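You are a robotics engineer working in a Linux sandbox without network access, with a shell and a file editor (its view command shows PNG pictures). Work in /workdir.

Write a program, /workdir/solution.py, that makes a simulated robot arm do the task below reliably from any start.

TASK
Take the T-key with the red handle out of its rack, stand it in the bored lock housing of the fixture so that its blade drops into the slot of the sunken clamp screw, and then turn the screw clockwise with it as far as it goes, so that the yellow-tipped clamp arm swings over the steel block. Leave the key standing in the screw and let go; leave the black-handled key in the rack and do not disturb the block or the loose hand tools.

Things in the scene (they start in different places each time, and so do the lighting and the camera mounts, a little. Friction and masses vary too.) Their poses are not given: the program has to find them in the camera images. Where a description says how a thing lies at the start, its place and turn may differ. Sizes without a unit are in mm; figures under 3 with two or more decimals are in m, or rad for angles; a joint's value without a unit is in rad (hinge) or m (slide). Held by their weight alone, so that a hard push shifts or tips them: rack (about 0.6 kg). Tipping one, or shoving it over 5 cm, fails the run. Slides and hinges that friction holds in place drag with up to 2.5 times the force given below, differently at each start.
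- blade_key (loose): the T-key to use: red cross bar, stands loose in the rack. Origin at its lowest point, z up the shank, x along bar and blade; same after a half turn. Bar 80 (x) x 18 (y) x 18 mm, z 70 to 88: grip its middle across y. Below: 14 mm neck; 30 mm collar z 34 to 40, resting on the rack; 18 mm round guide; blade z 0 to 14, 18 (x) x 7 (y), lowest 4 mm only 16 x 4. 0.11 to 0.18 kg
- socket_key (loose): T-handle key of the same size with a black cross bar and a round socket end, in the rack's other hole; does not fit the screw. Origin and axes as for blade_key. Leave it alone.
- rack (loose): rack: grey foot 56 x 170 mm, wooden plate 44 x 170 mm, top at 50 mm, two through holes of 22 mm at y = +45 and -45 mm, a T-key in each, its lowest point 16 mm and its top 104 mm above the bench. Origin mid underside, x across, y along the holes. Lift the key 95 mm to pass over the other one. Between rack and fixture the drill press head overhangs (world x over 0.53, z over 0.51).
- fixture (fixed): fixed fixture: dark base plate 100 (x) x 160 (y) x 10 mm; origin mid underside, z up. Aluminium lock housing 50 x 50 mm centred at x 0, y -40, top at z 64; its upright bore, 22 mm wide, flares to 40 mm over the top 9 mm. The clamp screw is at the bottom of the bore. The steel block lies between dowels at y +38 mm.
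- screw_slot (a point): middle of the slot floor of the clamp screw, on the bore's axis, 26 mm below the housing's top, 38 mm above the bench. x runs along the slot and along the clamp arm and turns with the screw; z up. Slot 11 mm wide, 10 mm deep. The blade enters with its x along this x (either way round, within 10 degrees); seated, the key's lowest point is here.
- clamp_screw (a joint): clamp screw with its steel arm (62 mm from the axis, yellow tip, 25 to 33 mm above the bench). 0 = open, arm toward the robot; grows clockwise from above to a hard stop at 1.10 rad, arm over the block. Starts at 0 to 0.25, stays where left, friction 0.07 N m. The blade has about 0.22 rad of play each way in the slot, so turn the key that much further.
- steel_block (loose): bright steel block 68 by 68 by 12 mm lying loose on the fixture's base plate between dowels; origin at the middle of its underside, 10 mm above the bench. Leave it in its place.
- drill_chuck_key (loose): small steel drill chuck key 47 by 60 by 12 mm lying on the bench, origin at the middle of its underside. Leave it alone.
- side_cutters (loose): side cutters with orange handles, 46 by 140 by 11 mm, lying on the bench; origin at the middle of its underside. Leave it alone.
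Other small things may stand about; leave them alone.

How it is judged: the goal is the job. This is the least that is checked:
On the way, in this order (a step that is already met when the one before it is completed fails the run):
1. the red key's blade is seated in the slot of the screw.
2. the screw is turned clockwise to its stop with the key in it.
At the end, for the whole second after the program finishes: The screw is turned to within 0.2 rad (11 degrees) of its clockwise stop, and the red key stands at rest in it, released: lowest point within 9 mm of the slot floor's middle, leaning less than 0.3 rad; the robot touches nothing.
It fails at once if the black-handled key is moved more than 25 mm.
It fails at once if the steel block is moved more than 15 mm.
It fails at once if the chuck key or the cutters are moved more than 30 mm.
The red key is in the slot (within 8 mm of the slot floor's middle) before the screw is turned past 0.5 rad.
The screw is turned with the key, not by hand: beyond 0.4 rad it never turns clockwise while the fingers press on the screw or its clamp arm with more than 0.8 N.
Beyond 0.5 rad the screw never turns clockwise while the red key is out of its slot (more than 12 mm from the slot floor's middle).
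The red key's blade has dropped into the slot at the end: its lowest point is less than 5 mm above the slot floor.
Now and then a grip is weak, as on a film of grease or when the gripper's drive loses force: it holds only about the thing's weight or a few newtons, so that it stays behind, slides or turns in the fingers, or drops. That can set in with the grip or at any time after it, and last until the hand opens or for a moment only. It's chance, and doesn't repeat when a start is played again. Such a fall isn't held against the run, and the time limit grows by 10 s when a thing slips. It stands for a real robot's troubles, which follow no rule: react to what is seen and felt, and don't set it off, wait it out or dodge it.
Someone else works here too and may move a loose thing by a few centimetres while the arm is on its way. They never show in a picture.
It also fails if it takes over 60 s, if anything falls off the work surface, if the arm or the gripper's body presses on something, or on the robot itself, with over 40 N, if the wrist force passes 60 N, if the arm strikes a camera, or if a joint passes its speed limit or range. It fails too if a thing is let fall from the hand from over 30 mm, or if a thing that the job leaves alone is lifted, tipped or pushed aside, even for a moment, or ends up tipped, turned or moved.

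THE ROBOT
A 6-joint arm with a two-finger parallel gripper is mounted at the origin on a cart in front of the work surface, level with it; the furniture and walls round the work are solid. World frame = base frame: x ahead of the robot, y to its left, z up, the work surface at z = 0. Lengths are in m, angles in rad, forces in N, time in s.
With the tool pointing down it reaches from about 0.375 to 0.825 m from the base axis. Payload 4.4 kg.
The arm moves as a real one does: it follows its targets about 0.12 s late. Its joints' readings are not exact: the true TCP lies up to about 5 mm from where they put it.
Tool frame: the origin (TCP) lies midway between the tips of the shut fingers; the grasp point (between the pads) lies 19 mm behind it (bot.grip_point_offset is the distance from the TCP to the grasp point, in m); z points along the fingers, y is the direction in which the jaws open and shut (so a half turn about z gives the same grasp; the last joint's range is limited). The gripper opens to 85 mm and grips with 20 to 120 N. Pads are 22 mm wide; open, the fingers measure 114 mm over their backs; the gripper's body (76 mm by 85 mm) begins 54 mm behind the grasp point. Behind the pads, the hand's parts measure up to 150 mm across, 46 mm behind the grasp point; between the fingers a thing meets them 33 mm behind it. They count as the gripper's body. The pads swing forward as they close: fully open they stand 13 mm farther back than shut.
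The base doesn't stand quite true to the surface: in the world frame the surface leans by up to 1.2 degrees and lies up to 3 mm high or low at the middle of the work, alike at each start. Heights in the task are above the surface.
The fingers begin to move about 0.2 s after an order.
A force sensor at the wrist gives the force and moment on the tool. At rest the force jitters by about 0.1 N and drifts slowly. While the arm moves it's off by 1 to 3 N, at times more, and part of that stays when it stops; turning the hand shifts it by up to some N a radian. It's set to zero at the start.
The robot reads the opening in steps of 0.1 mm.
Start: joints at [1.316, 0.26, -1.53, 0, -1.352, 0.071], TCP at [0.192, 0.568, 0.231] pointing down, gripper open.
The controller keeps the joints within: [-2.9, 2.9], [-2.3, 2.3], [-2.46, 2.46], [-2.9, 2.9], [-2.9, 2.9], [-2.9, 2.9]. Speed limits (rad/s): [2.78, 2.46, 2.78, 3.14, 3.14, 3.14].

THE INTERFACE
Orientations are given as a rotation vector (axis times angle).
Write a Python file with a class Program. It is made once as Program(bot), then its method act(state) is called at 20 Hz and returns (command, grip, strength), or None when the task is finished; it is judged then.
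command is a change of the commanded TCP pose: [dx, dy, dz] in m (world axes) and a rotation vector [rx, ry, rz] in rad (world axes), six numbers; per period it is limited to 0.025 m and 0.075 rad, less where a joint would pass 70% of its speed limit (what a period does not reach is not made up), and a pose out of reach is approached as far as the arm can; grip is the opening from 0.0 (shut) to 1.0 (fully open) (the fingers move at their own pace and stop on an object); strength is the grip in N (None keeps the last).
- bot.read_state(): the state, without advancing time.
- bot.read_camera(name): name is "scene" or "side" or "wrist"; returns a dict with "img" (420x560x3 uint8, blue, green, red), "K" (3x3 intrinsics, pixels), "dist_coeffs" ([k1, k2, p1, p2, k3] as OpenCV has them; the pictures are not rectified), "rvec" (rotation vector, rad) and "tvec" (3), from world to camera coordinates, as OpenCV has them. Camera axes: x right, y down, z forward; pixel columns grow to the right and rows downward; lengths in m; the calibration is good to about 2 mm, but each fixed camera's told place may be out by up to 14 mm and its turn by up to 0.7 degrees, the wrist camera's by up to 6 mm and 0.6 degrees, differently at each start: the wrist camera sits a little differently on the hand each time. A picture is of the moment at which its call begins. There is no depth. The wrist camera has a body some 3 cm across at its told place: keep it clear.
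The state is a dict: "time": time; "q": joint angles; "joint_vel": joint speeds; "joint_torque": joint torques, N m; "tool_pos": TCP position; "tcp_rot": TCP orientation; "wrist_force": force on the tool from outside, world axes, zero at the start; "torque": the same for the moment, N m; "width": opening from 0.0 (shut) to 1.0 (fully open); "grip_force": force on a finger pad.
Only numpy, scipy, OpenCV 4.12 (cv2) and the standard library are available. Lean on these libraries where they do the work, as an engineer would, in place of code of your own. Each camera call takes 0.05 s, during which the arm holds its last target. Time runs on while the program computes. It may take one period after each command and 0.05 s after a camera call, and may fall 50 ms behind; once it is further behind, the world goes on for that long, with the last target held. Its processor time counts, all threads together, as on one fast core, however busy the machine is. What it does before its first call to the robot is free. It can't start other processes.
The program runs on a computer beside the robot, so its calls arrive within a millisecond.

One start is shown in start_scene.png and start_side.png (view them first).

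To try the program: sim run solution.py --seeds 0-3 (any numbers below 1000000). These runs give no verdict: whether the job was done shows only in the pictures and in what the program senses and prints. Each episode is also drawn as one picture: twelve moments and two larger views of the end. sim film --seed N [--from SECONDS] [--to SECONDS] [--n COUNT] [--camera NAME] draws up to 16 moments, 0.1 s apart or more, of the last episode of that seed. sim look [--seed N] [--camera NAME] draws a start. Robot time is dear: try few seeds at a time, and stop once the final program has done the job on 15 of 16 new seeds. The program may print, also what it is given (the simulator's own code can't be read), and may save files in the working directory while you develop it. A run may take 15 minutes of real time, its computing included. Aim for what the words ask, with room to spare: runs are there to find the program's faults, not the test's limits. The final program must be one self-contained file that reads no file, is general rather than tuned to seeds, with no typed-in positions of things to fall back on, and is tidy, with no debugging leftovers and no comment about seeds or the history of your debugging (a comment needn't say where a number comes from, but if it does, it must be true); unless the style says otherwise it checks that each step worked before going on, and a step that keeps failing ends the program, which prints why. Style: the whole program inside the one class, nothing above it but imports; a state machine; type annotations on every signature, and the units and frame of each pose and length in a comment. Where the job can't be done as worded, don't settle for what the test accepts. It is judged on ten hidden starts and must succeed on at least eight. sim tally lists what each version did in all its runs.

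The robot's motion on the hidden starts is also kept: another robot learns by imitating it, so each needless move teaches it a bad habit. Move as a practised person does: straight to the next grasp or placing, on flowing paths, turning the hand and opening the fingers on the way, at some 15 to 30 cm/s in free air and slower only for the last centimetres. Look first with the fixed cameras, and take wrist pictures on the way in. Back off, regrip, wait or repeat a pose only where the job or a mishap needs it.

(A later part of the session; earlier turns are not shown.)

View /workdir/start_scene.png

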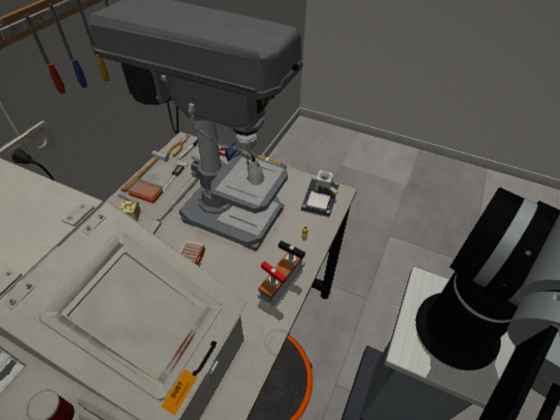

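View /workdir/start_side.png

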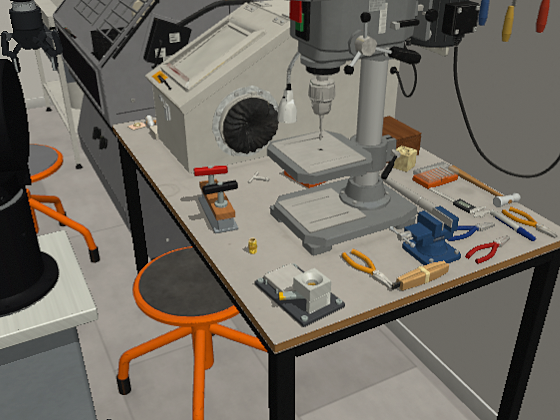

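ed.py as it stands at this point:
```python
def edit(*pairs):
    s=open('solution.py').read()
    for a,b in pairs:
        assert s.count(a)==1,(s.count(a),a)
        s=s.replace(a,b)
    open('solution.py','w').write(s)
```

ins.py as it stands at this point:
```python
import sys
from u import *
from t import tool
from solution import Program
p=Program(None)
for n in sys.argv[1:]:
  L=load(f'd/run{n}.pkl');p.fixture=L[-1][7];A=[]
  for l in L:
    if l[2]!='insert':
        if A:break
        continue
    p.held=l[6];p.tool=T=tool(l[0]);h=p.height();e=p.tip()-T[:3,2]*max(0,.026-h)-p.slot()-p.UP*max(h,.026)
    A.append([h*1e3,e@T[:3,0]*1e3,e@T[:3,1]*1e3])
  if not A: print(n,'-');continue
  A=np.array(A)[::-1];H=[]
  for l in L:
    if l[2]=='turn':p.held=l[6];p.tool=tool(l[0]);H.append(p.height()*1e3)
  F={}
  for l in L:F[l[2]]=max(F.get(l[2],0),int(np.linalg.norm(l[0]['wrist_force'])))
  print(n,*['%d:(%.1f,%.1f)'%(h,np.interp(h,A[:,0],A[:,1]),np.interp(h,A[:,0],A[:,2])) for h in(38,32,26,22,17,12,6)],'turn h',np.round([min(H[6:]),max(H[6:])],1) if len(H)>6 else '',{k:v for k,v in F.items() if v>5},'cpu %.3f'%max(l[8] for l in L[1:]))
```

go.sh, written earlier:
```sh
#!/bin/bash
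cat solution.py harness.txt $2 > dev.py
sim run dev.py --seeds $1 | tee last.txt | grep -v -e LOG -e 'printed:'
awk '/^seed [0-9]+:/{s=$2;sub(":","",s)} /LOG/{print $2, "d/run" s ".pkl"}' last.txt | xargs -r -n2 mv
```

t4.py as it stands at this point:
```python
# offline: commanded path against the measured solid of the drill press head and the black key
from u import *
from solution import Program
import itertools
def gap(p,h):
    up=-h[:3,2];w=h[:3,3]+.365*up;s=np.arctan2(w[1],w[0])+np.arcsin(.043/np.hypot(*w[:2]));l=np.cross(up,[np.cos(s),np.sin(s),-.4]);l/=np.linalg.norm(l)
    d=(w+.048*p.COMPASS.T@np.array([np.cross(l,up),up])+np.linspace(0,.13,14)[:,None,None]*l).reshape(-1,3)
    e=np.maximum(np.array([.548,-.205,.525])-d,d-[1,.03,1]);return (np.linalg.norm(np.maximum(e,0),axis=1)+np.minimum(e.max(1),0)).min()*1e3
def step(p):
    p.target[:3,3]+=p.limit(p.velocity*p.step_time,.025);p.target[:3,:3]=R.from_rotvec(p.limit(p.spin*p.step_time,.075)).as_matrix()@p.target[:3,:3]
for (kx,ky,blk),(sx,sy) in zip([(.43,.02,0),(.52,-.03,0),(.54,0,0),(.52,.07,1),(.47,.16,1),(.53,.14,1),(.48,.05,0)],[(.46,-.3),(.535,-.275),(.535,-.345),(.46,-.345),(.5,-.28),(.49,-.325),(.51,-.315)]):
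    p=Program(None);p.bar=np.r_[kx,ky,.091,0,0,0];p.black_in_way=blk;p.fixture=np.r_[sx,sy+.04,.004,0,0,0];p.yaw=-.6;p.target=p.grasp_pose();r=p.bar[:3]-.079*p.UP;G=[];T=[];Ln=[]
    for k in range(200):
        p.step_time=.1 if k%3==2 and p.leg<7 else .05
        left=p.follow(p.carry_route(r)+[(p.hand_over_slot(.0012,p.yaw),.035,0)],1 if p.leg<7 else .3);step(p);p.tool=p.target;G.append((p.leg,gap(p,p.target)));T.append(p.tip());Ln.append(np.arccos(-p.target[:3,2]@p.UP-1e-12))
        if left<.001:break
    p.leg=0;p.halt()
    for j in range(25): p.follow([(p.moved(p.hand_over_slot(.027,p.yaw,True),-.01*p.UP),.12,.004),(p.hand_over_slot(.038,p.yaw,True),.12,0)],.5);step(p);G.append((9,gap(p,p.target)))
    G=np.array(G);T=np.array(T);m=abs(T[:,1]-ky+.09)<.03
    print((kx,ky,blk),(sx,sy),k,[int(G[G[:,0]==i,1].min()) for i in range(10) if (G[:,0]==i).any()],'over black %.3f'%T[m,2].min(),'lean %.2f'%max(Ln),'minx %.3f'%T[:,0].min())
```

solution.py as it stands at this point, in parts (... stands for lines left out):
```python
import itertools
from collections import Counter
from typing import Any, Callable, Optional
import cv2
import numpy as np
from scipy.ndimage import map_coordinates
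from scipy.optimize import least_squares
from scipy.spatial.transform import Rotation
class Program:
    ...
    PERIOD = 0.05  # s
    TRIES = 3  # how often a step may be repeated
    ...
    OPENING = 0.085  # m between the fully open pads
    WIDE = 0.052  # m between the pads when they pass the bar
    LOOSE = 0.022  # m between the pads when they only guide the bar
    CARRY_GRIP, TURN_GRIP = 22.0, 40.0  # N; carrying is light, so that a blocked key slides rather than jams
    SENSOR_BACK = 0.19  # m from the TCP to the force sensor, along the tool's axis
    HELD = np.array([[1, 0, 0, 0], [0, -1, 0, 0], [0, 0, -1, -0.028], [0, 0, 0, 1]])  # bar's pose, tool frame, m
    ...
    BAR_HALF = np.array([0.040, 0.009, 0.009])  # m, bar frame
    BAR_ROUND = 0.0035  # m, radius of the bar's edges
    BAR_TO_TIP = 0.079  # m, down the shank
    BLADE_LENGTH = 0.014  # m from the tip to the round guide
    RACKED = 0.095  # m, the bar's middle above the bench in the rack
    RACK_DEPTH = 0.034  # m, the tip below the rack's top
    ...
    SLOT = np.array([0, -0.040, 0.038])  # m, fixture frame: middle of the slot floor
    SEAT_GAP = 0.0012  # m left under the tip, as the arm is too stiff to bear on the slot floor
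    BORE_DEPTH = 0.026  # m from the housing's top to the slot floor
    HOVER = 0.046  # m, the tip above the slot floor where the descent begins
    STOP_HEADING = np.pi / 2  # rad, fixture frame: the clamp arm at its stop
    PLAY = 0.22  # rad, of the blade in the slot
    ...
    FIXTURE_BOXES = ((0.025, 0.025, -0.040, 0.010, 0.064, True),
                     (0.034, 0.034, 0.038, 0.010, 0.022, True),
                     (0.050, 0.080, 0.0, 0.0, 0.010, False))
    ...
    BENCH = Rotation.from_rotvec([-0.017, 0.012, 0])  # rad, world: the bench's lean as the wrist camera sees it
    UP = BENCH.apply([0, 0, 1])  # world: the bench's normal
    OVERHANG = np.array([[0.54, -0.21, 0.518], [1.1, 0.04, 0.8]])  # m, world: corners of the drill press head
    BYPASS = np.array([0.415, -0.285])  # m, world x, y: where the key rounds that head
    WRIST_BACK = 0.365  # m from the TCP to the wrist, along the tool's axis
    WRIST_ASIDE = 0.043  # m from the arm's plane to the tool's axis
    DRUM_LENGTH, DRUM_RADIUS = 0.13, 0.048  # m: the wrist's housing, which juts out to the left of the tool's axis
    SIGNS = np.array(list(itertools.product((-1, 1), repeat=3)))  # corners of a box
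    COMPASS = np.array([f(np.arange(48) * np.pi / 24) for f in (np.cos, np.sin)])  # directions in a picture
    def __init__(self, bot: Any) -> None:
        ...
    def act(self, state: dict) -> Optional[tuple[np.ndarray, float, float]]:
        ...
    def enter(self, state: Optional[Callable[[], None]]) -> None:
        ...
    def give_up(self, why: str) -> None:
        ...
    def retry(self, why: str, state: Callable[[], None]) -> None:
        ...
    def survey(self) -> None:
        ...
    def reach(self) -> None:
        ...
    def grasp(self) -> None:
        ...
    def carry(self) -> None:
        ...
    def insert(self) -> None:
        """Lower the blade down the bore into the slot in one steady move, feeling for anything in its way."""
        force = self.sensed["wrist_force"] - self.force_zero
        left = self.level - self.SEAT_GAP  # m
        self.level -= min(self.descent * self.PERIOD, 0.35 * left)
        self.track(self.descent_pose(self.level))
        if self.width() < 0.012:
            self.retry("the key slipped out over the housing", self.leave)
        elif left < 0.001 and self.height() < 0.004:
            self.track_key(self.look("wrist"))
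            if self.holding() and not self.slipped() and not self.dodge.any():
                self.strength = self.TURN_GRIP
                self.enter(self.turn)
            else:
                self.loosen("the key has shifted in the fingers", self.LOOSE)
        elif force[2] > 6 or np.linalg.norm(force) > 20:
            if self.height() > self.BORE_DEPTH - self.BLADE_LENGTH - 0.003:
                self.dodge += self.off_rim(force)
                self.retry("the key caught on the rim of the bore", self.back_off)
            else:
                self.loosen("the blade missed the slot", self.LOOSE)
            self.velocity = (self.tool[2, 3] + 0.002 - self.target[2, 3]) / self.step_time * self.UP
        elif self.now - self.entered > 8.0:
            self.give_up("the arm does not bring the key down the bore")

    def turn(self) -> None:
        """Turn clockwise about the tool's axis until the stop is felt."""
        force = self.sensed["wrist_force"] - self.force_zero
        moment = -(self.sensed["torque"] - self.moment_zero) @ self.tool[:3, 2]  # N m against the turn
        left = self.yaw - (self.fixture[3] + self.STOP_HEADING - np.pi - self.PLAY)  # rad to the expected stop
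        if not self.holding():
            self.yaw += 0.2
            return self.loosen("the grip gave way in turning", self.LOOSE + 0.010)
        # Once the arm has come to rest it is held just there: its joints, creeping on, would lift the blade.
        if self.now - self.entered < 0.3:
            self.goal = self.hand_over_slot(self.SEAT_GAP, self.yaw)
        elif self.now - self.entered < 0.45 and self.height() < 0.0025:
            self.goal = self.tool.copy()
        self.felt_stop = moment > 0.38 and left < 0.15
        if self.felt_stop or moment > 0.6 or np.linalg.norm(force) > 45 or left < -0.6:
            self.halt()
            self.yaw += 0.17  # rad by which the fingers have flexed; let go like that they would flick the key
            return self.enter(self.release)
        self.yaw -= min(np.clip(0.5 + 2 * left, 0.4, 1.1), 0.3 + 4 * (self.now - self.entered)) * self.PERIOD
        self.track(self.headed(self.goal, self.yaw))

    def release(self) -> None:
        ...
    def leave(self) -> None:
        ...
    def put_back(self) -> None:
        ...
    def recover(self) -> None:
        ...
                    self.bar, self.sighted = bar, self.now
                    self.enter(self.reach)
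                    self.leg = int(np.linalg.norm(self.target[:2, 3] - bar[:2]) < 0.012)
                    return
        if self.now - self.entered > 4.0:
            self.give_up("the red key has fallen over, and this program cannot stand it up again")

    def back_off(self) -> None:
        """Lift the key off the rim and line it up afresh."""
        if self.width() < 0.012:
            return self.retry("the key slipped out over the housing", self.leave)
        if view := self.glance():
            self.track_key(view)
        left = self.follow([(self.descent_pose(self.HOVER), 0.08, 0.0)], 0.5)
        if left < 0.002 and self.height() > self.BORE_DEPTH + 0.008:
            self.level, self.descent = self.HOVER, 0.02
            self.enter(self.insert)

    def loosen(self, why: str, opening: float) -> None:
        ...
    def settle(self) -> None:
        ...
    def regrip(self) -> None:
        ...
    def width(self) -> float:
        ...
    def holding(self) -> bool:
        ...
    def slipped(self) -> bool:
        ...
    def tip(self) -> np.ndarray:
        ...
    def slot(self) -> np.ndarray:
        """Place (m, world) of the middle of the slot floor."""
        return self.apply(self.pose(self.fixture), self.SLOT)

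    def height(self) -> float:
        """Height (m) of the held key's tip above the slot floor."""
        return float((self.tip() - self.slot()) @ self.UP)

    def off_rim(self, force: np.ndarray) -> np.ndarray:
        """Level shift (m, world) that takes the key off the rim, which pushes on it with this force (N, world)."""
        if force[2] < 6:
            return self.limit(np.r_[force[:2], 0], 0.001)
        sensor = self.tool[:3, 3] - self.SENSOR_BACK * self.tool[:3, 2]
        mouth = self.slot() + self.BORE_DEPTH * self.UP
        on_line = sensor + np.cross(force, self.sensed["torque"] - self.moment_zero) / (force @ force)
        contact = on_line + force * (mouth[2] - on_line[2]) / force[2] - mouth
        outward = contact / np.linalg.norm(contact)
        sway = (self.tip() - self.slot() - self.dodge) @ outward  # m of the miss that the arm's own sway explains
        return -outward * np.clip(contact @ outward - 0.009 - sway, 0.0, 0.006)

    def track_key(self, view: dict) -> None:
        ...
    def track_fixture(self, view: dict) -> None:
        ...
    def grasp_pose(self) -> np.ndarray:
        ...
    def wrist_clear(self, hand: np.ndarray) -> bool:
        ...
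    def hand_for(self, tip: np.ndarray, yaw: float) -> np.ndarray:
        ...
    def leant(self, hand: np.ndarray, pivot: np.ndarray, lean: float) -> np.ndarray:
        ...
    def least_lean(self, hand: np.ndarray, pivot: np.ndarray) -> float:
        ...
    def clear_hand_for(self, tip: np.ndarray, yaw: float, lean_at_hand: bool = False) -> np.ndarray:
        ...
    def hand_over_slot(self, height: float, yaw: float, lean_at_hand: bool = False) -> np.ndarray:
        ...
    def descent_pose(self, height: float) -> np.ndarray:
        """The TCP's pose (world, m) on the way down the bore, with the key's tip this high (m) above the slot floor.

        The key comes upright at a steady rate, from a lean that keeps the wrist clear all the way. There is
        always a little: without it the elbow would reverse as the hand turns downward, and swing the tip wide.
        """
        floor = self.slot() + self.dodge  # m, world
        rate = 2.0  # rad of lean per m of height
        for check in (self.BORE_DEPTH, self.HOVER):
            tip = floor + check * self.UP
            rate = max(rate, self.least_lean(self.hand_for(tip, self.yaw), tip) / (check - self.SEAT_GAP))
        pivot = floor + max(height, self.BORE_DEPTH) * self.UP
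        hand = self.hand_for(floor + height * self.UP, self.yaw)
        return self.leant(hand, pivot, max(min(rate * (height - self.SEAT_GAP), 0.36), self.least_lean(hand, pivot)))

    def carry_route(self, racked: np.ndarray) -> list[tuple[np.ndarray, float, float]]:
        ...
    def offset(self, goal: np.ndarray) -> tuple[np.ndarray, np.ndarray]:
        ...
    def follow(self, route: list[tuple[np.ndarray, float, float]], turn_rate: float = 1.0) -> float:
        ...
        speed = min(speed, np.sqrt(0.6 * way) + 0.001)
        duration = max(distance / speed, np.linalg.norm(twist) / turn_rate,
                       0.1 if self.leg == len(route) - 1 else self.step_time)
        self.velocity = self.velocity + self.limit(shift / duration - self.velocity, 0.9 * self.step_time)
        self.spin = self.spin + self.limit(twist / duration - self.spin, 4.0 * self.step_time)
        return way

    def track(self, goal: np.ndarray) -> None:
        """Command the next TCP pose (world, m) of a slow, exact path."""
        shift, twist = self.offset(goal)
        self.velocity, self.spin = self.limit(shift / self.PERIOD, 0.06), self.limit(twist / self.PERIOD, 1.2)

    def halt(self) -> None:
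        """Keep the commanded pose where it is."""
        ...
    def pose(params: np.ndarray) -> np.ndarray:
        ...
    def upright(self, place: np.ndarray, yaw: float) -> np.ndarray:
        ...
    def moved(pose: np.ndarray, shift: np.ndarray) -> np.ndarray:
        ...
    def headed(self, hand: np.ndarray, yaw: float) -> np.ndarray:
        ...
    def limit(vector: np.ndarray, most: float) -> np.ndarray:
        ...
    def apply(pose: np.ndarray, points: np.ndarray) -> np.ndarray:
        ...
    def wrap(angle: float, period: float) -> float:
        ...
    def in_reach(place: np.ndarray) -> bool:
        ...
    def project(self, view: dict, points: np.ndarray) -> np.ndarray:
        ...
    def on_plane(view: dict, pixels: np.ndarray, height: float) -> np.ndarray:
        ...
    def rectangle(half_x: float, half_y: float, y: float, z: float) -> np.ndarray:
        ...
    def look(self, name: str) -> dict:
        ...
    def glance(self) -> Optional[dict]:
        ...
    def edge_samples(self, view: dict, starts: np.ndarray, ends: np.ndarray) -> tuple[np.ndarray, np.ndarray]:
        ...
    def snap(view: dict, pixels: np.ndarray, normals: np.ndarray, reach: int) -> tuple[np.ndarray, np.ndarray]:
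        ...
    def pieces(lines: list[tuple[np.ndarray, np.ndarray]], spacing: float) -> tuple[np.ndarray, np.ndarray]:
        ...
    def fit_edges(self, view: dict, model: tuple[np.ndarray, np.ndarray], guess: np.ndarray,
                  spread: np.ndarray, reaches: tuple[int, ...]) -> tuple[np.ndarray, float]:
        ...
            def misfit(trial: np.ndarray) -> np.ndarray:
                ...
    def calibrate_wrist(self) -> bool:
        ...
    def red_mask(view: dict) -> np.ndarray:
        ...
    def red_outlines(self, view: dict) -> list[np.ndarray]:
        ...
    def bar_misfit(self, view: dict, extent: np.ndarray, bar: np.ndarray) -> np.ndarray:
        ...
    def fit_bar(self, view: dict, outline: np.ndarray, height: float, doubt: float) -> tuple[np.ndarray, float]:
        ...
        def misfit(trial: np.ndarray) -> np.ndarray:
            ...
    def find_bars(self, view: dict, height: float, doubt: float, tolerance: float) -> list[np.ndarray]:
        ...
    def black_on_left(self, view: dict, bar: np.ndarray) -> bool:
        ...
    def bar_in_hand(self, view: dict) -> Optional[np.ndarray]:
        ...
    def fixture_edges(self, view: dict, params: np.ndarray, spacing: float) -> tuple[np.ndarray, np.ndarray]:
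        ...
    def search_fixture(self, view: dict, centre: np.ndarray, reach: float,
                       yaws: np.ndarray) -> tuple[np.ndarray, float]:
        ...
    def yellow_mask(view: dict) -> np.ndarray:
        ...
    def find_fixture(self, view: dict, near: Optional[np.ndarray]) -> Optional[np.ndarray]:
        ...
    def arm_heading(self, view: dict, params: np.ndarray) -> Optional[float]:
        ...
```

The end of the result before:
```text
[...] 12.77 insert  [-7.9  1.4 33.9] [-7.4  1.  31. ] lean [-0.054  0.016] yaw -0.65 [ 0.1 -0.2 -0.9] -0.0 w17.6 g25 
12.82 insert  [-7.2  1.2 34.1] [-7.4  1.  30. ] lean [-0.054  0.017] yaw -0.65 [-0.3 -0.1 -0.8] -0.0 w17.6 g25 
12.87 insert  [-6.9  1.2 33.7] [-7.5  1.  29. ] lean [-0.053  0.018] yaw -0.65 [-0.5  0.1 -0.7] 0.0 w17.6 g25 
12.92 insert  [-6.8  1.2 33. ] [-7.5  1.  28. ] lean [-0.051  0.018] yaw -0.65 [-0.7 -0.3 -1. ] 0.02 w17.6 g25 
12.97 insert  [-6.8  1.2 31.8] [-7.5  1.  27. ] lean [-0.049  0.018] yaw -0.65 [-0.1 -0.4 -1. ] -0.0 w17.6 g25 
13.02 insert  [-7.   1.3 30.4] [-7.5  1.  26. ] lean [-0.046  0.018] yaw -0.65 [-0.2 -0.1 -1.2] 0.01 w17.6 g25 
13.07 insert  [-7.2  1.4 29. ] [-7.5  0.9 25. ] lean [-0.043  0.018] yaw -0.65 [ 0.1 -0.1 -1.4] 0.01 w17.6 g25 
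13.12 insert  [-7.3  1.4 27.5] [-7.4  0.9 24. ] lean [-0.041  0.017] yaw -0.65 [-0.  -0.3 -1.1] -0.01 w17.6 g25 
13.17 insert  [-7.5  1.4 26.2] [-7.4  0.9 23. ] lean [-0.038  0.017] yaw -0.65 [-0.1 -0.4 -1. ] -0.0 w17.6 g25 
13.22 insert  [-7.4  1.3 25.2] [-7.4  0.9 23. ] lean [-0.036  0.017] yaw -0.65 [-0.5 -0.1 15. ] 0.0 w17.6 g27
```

```bash
cd /workdir; python3 - <<'E'
from ed import edit
s=open('solution.py').read()
def between(a,b): return s[s.index(a):s.index(b)]
edit(
('''        rate = 2.0  # rad of lean per m of height
        for check in (self.BORE_DEPTH, self.HOVER):
            tip = floor + check * self.UP
            rate = max(rate, self.least_lean(self.hand_for(tip, self.yaw), tip) / (check - self.SEAT_GAP))
''','''        checks = np.array([self.SEAT_GAP, self.BORE_DEPTH, self.HOVER])  # m above the floor
        needs = np.array([self.least_lean(self.hand_for(tip, self.yaw), tip) for tip in floor + np.outer(checks, self.UP)])
        rate = max(2.0, *((needs[1:] - needs[0]) / (checks[1:] - checks[0])))  # rad of lean per m of height
'''),
("max(min(rate * (height - self.SEAT_GAP), 0.36), self.least_lean(hand, pivot)))","min(needs[0] + rate * (height - self.SEAT_GAP), 0.36))"),
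(between('            if self.height() > self.BORE_DEPTH - self.BLADE_LENGTH','        elif self.now - self.entered > 8.0:'),'''            self.level = self.height() + 0.001
            if self.height() > self.BORE_DEPTH - 0.003:
                self.dodge += self.off_top(force)
                self.retry("the key came down beside the bore", self.back_off)
            elif self.height() > self.BLADE_LENGTH or not self.dodge.any():
                self.dodge += self.limit(np.r_[force[:2], 0], 0.001)
                self.retry("the key caught on the rim of the bore", self.nudge)
            else:
                self.loosen("the blade missed the slot", self.LOOSE)
            self.track(self.descent_pose(self.level), 0.3)
'''),
('''    def back_off(self) -> None:
        """Lift the key off the rim and line it up afresh."""''','''    def nudge(self) -> None:
        """Stop pushing while the key, its tip in the bore, moves off the rim."""
        self.track(self.descent_pose(self.level))
        if self.now - self.entered > 0.6 or (self.now - self.entered > 0.2 and self.load()[2] < 3):
            self.descent = 0.02
            self.enter(self.insert)

    def back_off(self) -> None:
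        """Lift the key off the housing's top and line it up afresh."""'''),
("[(self.descent_pose(self.HOVER), 0.08, 0.0)], 0.5","[(self.descent_pose(self.HOVER), 0.05, 0.0)], 0.5"),
('''    def track(self, goal: np.ndarray) -> None:
        """Command the next TCP pose (world, m) of a slow, exact path."""''','''    def track(self, goal: np.ndarray, speed: float = 0.06) -> None:
        """Command the next TCP pose (world, m) of an exact path, at no more than speed (m/s)."""'''),
("self.limit(shift / self.PERIOD, 0.06)","self.limit(shift / self.PERIOD, speed)"),
('''    def off_rim(self, force: np.ndarray) -> np.ndarray:
        """Level shift (m, world) that takes the key off the rim, which pushes on it with this force (N, world)."""''','''    def load(self) -> np.ndarray:
        """Force (N, world) with which the fixture pushes on the key."""
        return self.sensed["wrist_force"] - self.force_zero

    def off_top(self, force: np.ndarray) -> np.ndarray:
        """Level shift (m, world) that takes the tip off the housing's top, which pushes with this force (N, world)."""'''),
('''feeling for anything in its way."""
        force = self.sensed["wrist_force"] - self.force_zero''','''feeling for anything in its way."""
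        force = self.load()'''),
('''        force = self.sensed["wrist_force"] - self.force_zero
        moment''','''        moment'''),
("np.linalg.norm(force) > 45","np.linalg.norm(self.load()) > 45"),
("elif left < 0.001 and self.height() < 0.004:","elif self.height() < 0.004 and (left < 0.001 or force[2] > 6):"),
("0.35 * left)","0.3 * left)"),
)
E
python3 - <<'E'
s=open('t4.py').read()
s=s.replace("left=p.follow(p.carry_route(r)+[(p.hand_over_slot(.0012,p.yaw),.035,0)],1 if p.leg<7 else .3);","left=p.level-.0012\n        if p.leg<7:p.follow(p.carry_route(r)+[(p.descent_pose(.026),.04,0)])\n        else: p.level-=min(.002,.3*left);p.track(p.descent_pose(p.level))\n        ")
open('t4.py','w').write(s)
E
python3 t4.py; ./go.sh 1-2;  ./go.sh 7-9; python3 ins.py 1 2 7 8 9
```

```text
(0.43, 0.02, 0) (0.46, -0.3) 62 [94, 79, 72, 62, 27, 27, 16, 12, 8] over black 0.084 lean 0.09 minx 0.416
(0.52, -0.03, 0) (0.535, -0.275) 71 [43, 14, 9, 30, 24, 26, 48, 0, 5] over black 0.083 lean 0.36 minx 0.420
(0.54, 0, 0) (0.535, -0.345) 79 [40, 10, 6, 34, 20, 21, 25, 7, 7] over black 0.083 lean 0.16 minx 0.419
(0.52, 0.07, 1) (0.46, -0.345) 72 [65, 52, 49, 36, 20, 21, 40, 31, 25] over black 0.123 lean 0.09 minx 0.418
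(0.47, 0.16, 1) (0.5, -0.28) 80 [159, 155, 144, 44, 25, 27, 34, 5, 6] over black 0.125 lean 0.23 minx 0.418
(0.53, 0.14, 1) (0.49, -0.325) 79 [122, 115, 115, 43, 24, 24, 20, 3, 7] over black 0.122 lean 0.12 minx 0.418
(0.48, 0.05, 0) (0.51, -0.315) 71 [68, 50, 42, 33, 24, 26, 38, 1, 5] over black 0.083 lean 0.26 minx 0.417
seed 1: ran (13.0 s, 0.15 s of it while the program computed)
  peaks (forces smoothed over 0.04 s; joint_speed as a share of its limit): {'wrist_N': 16.32, 'joint_speed': 0.35}
    0.00 reach [0.1919 0.5681 0.2307] w84.9 
    3.20 grasp [0.4709 0.0901 0.0822] w52.0 
    3.65 carry [0.469  0.0879 0.0633] w17.6 (array([0.4694, 0.0881, 0.0912, 0.0655]), array([  0.1,   0. , -27.9]), array([ 1.1,  0. , -2.8]))
    7.25 insert [ 0.4954 -0.2784  0.134 ] w17.6 (array([ 0.5225, -0.2794,  0.0404]), 8, array([2.4 , 2.42, 2.42, 2.43, 2.43, 2.45]))
    8.50 turn [ 0.523  -0.2782  0.0923] w17.6 (array([0.5, 0.3, 0.8]), 1.08, array([-1.7, -2.5,  1.2]), -0.03, array([0., 0., 0.]))
    10.40 release [ 0.5232 -0.2781  0.0942] w17.4 (array([0.1, 0.3, 2.8]), -0.11, array([2.7, 1.6, 0.5]), 0.39, array([0., 0., 0.]))
    10.90 leave [ 0.5232 -0.2781  0.0942] w23.4 
    Done: the screw is at its stop and the key stands in it.
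    11.60 None [ 0.5255 -0.2769  0.1272] w52.0 ([array([ 0.8,  0.5, -0.5])], 1.588761586513786)
seed 2: ran (16.45 s, 0.15 s of it while the program computed)
  peaks (forces smoothed over 0.04 s; joint_speed as a share of its limit): {'wrist_N': 42.15, 'joint_speed': 0.35}
    0.00 reach [0.1919 0.5681 0.2307] w84.9 
    3.40 grasp [0.4519 0.0359 0.0832] w52.0 
    3.85 carry [0.4485 0.035  0.0631] w17.6 (array([ 0.4495,  0.0356,  0.0917, -0.0571]), array([  0.6,   0. , -28.6]), array([ 1.2,  0. , -3.3]))
    6.65 insert [ 0.4704 -0.3167  0.1418] w17.6 (array([ 0.4849, -0.3236,  0.0421]), 6, array([2.61, 2.63, 2.63, 2.64, 2.64]))
    Trying again: the key came down beside the bore.
    7.35 back_off [ 0.4851 -0.3227  0.1163] w17.7 (array([ 2.9, -0.6, 23.9]), 1.28, array([-4.9,  5.3, 43. ]), 0.03, array([-4. ,  3.8,  0. ]))
    7.75 insert [ 0.4761 -0.314   0.1353] w17.6 (array([ 0.4849, -0.3236,  0.0421]), 6, array([2.61, 2.63, 2.63, 2.64, 2.64]))
    Trying again: the key caught on the rim of the bore.
    9.20 nudge [ 0.4799 -0.3183  0.1134] w17.6 
    9.40 insert [ 0.4811 -0.3182  0.1142] w17.6 (array([ 0.4849, -0.3236,  0.0421]), 6, array([2.61, 2.63, 2.63, 2.64, 2.64]))
    Trying again: the key caught on the rim of the bore.
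    9.75 nudge [ 0.4802 -0.3164  0.1137] w17.6 
    10.15 insert [ 0.4802 -0.3175  0.1119] w17.6 (array([ 0.4849, -0.3236,  0.0421]), 6, array([2.61, 2.63, 2.63, 2.64, 2.64]))
    Trying again: the key has shifted in the fingers.
    11.30 settle [ 0.4824 -0.3188  0.0955] w17.6 (array([-2.8,  3.9,  2.4]), 1.28, array([ 2.1, -5.1,  2.7]), 0.0, array([0., 0., 0.]))
    11.85 regrip [ 0.4858 -0.3207  0.0957] w22.0 (array([0.5, 2. , 2.5]), 1.28, array([ 1. , -0.2,  2.6]), 0.0, array([0., 0., 0.]))
    12.15 turn [ 0.4866 -0.3217  0.0944] w17.4 (array([1.2, 1. , 1.3]), 1.28, array([0.9, 1.6, 6.3]), 0.0, array([0., 0., 0.]))
    14.10 release [ 0.486  -0.3223  0.0945] w17.4 (array([0.4, 0.3, 1.4]), -0.07, array([-0.1, -1.2,  1.6]), 0.4, array([0., 0., 0.]))
    14.55 leave [ 0.486  -0.3223  0.0945] w23.4 
    Done: the screw is at its stop and the key stands in it.
    15.05 None [ 0.4865 -0.3228  0.1301] w52.0 ([array([ 1.3,  2. , -1.1])], 1.5758223646824272)
seed 1 drawn, picture: /workdir/pics/film_52_1.png
seed 2 drawn, picture: /workdir/pics/film_52_2.png
2 run
seed 7: ran (12.45 s, 0.15 s of it while the program computed)
  peaks (forces smoothed over 0.04 s; joint_speed as a share of its limit): {'wrist_N': 9.89, 'joint_speed': 0.35}
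    0.00 reach [0.1919 0.5681 0.2307] w84.9 
    3.25 grasp [0.4774 0.0734 0.0819] w52.0 
    3.70 carry [0.4753 0.0707 0.064 ] w17.6 (array([ 0.4757,  0.0709,  0.0919, -0.0808]), array([  0.1,   0. , -27.9]), array([ 1. ,  0. , -2.3]))
    6.85 insert [ 0.4648 -0.3212  0.142 ] w17.6 (array([ 0.4758, -0.3278,  0.0421]), 5, array([2.52, 2.53, 2.54, 2.53, 2.53]))
    8.10 turn [ 0.4772 -0.3268  0.0956] w17.6 (array([1.1, 0. , 2.5]), 1.18, array([-0.5,  0.9, -0.4]), 0.01, array([0., 0., 0.]))
    10.10 release [ 0.4776 -0.3277  0.0955] w17.4 (array([ 1.3, -1.1,  2.4]), -0.12, array([ 1.2, -5.9, -3.6]), 0.44, array([0., 0., 0.]))
    10.55 leave [ 0.4775 -0.3276  0.0955] w23.4 
    Done: the screw is at its stop and the key stands in it.
    11.05 None [ 0.4785 -0.3261  0.1304] w52.0 ([array([ 0.9, -1.2, -0.5])], 1.5849867455290256)
seed 8: ran (12.48 s, 0.18 s of it while the program computed)
  peaks (forces smoothed over 0.04 s; joint_speed as a share of its limit): {'wrist_N': 8.49, 'joint_speed': 0.35}
    0.00 reach [0.1919 0.5681 0.2307] w84.9 
    3.33 grasp [0.4779 0.0688 0.0824] w52.0 
    3.78 carry [0.473  0.0658 0.0622] w17.6 (array([ 0.474 ,  0.0661,  0.0909, -0.2489]), array([  0.7,   0. , -28.7]), array([ 1.2,  0. , -3.8]))
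    6.83 insert [ 0.4476 -0.3224  0.1446] w17.6 (array([ 0.4581, -0.3305,  0.042 ]), 5, array([2.52, 2.53, 2.53, 2.55, 2.56]))
    8.08 turn [ 0.4582 -0.3287  0.0948] w17.6 (array([0.2, 0.5, 2.6]), 1.18, array([-0.1,  0. ,  0.3]), -0.0, array([0., 0., 0.]))
    10.08 release [ 0.459  -0.3287  0.0945] w17.4 (array([0.1, 0.2, 2.2]), -0.12, array([ 5.8, -3.3, -1.5]), 0.42, array([0., 0., 0.]))
    10.53 leave [ 0.4589 -0.3287  0.0945] w23.4 
    Done: the screw is at its stop and the key stands in it.
    11.08 None [ 0.4616 -0.3306  0.1322] w52.0 ([array([ 0.8,  0.2, -0.6])], 1.5760266840640411)
seed 9: ran (14.55 s, 0.15 s of it while the program computed)
  peaks (forces smoothed over 0.04 s; joint_speed as a share of its limit): {'wrist_N': 28.59, 'joint_speed': 0.35}
    0.00 reach [0.1919 0.5681 0.2307] w84.9 
    3.35 grasp [0.4693 0.0362 0.0811] w52.0 
    3.80 carry [0.4677 0.034  0.0637] w17.6 (array([ 0.468 ,  0.0341,  0.0915, -0.0726]), array([  0. ,   0. , -27.8]), array([ 0.4,  0. , -3.6]))
    7.00 insert [ 0.5004 -0.3113  0.1375] w17.6 (array([ 0.5266, -0.3152,  0.0424]), 6, array([2.6 , 2.63, 2.64, 2.66]))
    Trying again: the key caught on the rim of the bore.
    7.85 nudge [ 0.5236 -0.3142  0.1113] w17.6 
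    8.05 insert [ 0.5233 -0.3124  0.1054] w17.6 (array([ 0.5266, -0.3152,  0.0424]), 6, array([2.6 , 2.63, 2.64, 2.66]))
    Trying again: the key has shifted in the fingers.
    9.10 settle [ 0.527  -0.3136  0.0963] w17.6 (array([0.3, 0.7, 2.9]), 1.29, array([ 0.8, -0.4, -0.3]), 0.0, array([0., 0., 0.]))
    9.65 regrip [ 0.5269 -0.3145  0.0962] w22.0 (array([-0.1, -0.2,  2.9]), 1.29, array([ 0.9, -0.3,  1.4]), 0.01, array([0., 0., 0.]))
    10.00 turn [ 0.5283 -0.3144  0.0968] w17.4 (array([ 1.3, -0.1,  3.5]), 1.29, array([ 1.5, -0.3, 25.6]), 0.02, array([0., 0., 0.]))
    11.95 release [ 0.5268 -0.3155  0.097 ] w17.4 (array([-0.5, -1.4,  3.6]), -0.07, array([-11.6,  -9.5,  24. ]), 0.41, array([0., 0., 0.]))
    12.40 leave [ 0.5269 -0.3153  0.0968] w23.4 
    Done: the screw is at its stop and the key stands in it.
    13.15 None [ 0.5309 -0.3136  0.1321] w52.0 ([array([-4.7,  1.2, -1.7])], 1.570077993286077)
seed 7 drawn, picture: /workdir/pics/film_55_7.png
seed 8 drawn, picture: /workdir/pics/film_55_8.png
seed 9 drawn, picture: /workdir/pics/film_55_9.png
3 run
1 38:(3.0,-1.5) 32:(1.4,-1.3) 26:(-0.7,-0.9) 22:(-0.3,-0.5) 17:(0.9,-0.5) 12:(0.3,-0.4) 6:(0.1,-0.4) turn h [2.7 2.8] {'turn': 8} cpu 0.032
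2 38:(0.0,0.2) 32:(0.2,0.2) 26:(2.4,-0.8) 22:(2.6,-0.8) 17:(2.6,-0.8) 12:(2.6,-0.8) 6:(2.6,-0.8) turn h [1.3 1.4] {'insert': 41, 'back_off': 6, 'nudge': 53, 'settle': 6, 'turn': 6} cpu 0.034
7 38:(-0.5,-0.1) 32:(-0.1,0.5) 26:(0.3,-0.4) 22:(0.2,-0.5) 17:(0.2,-0.5) 12:(0.4,-0.5) 6:(0.9,-0.6) turn h [2.2 2.4] {'turn': 8, 'release': 10} cpu 0.030
8 38:(-1.3,-0.9) 32:(0.2,0.8) 26:(0.5,-0.2) 22:(0.1,-0.4) 17:(-0.3,-0.4) 12:(-0.3,-0.4) 6:(0.0,-0.5) turn h [2.1 2.2] {'turn': 7, 'release': 8} cpu 0.027
9 38:(2.9,-1.3) 32:(1.4,-1.4) 26:(-0.3,-1.1) 22:(0.1,-0.6) 17:(1.0,-0.2) 12:(1.0,-0.2) 6:(1.0,-0.2) turn h [3.6 3.8] {'insert': 37, 'nudge': 6, 'regrip': 24, 'turn': 27, 'release': 28} cpu 0.032
```

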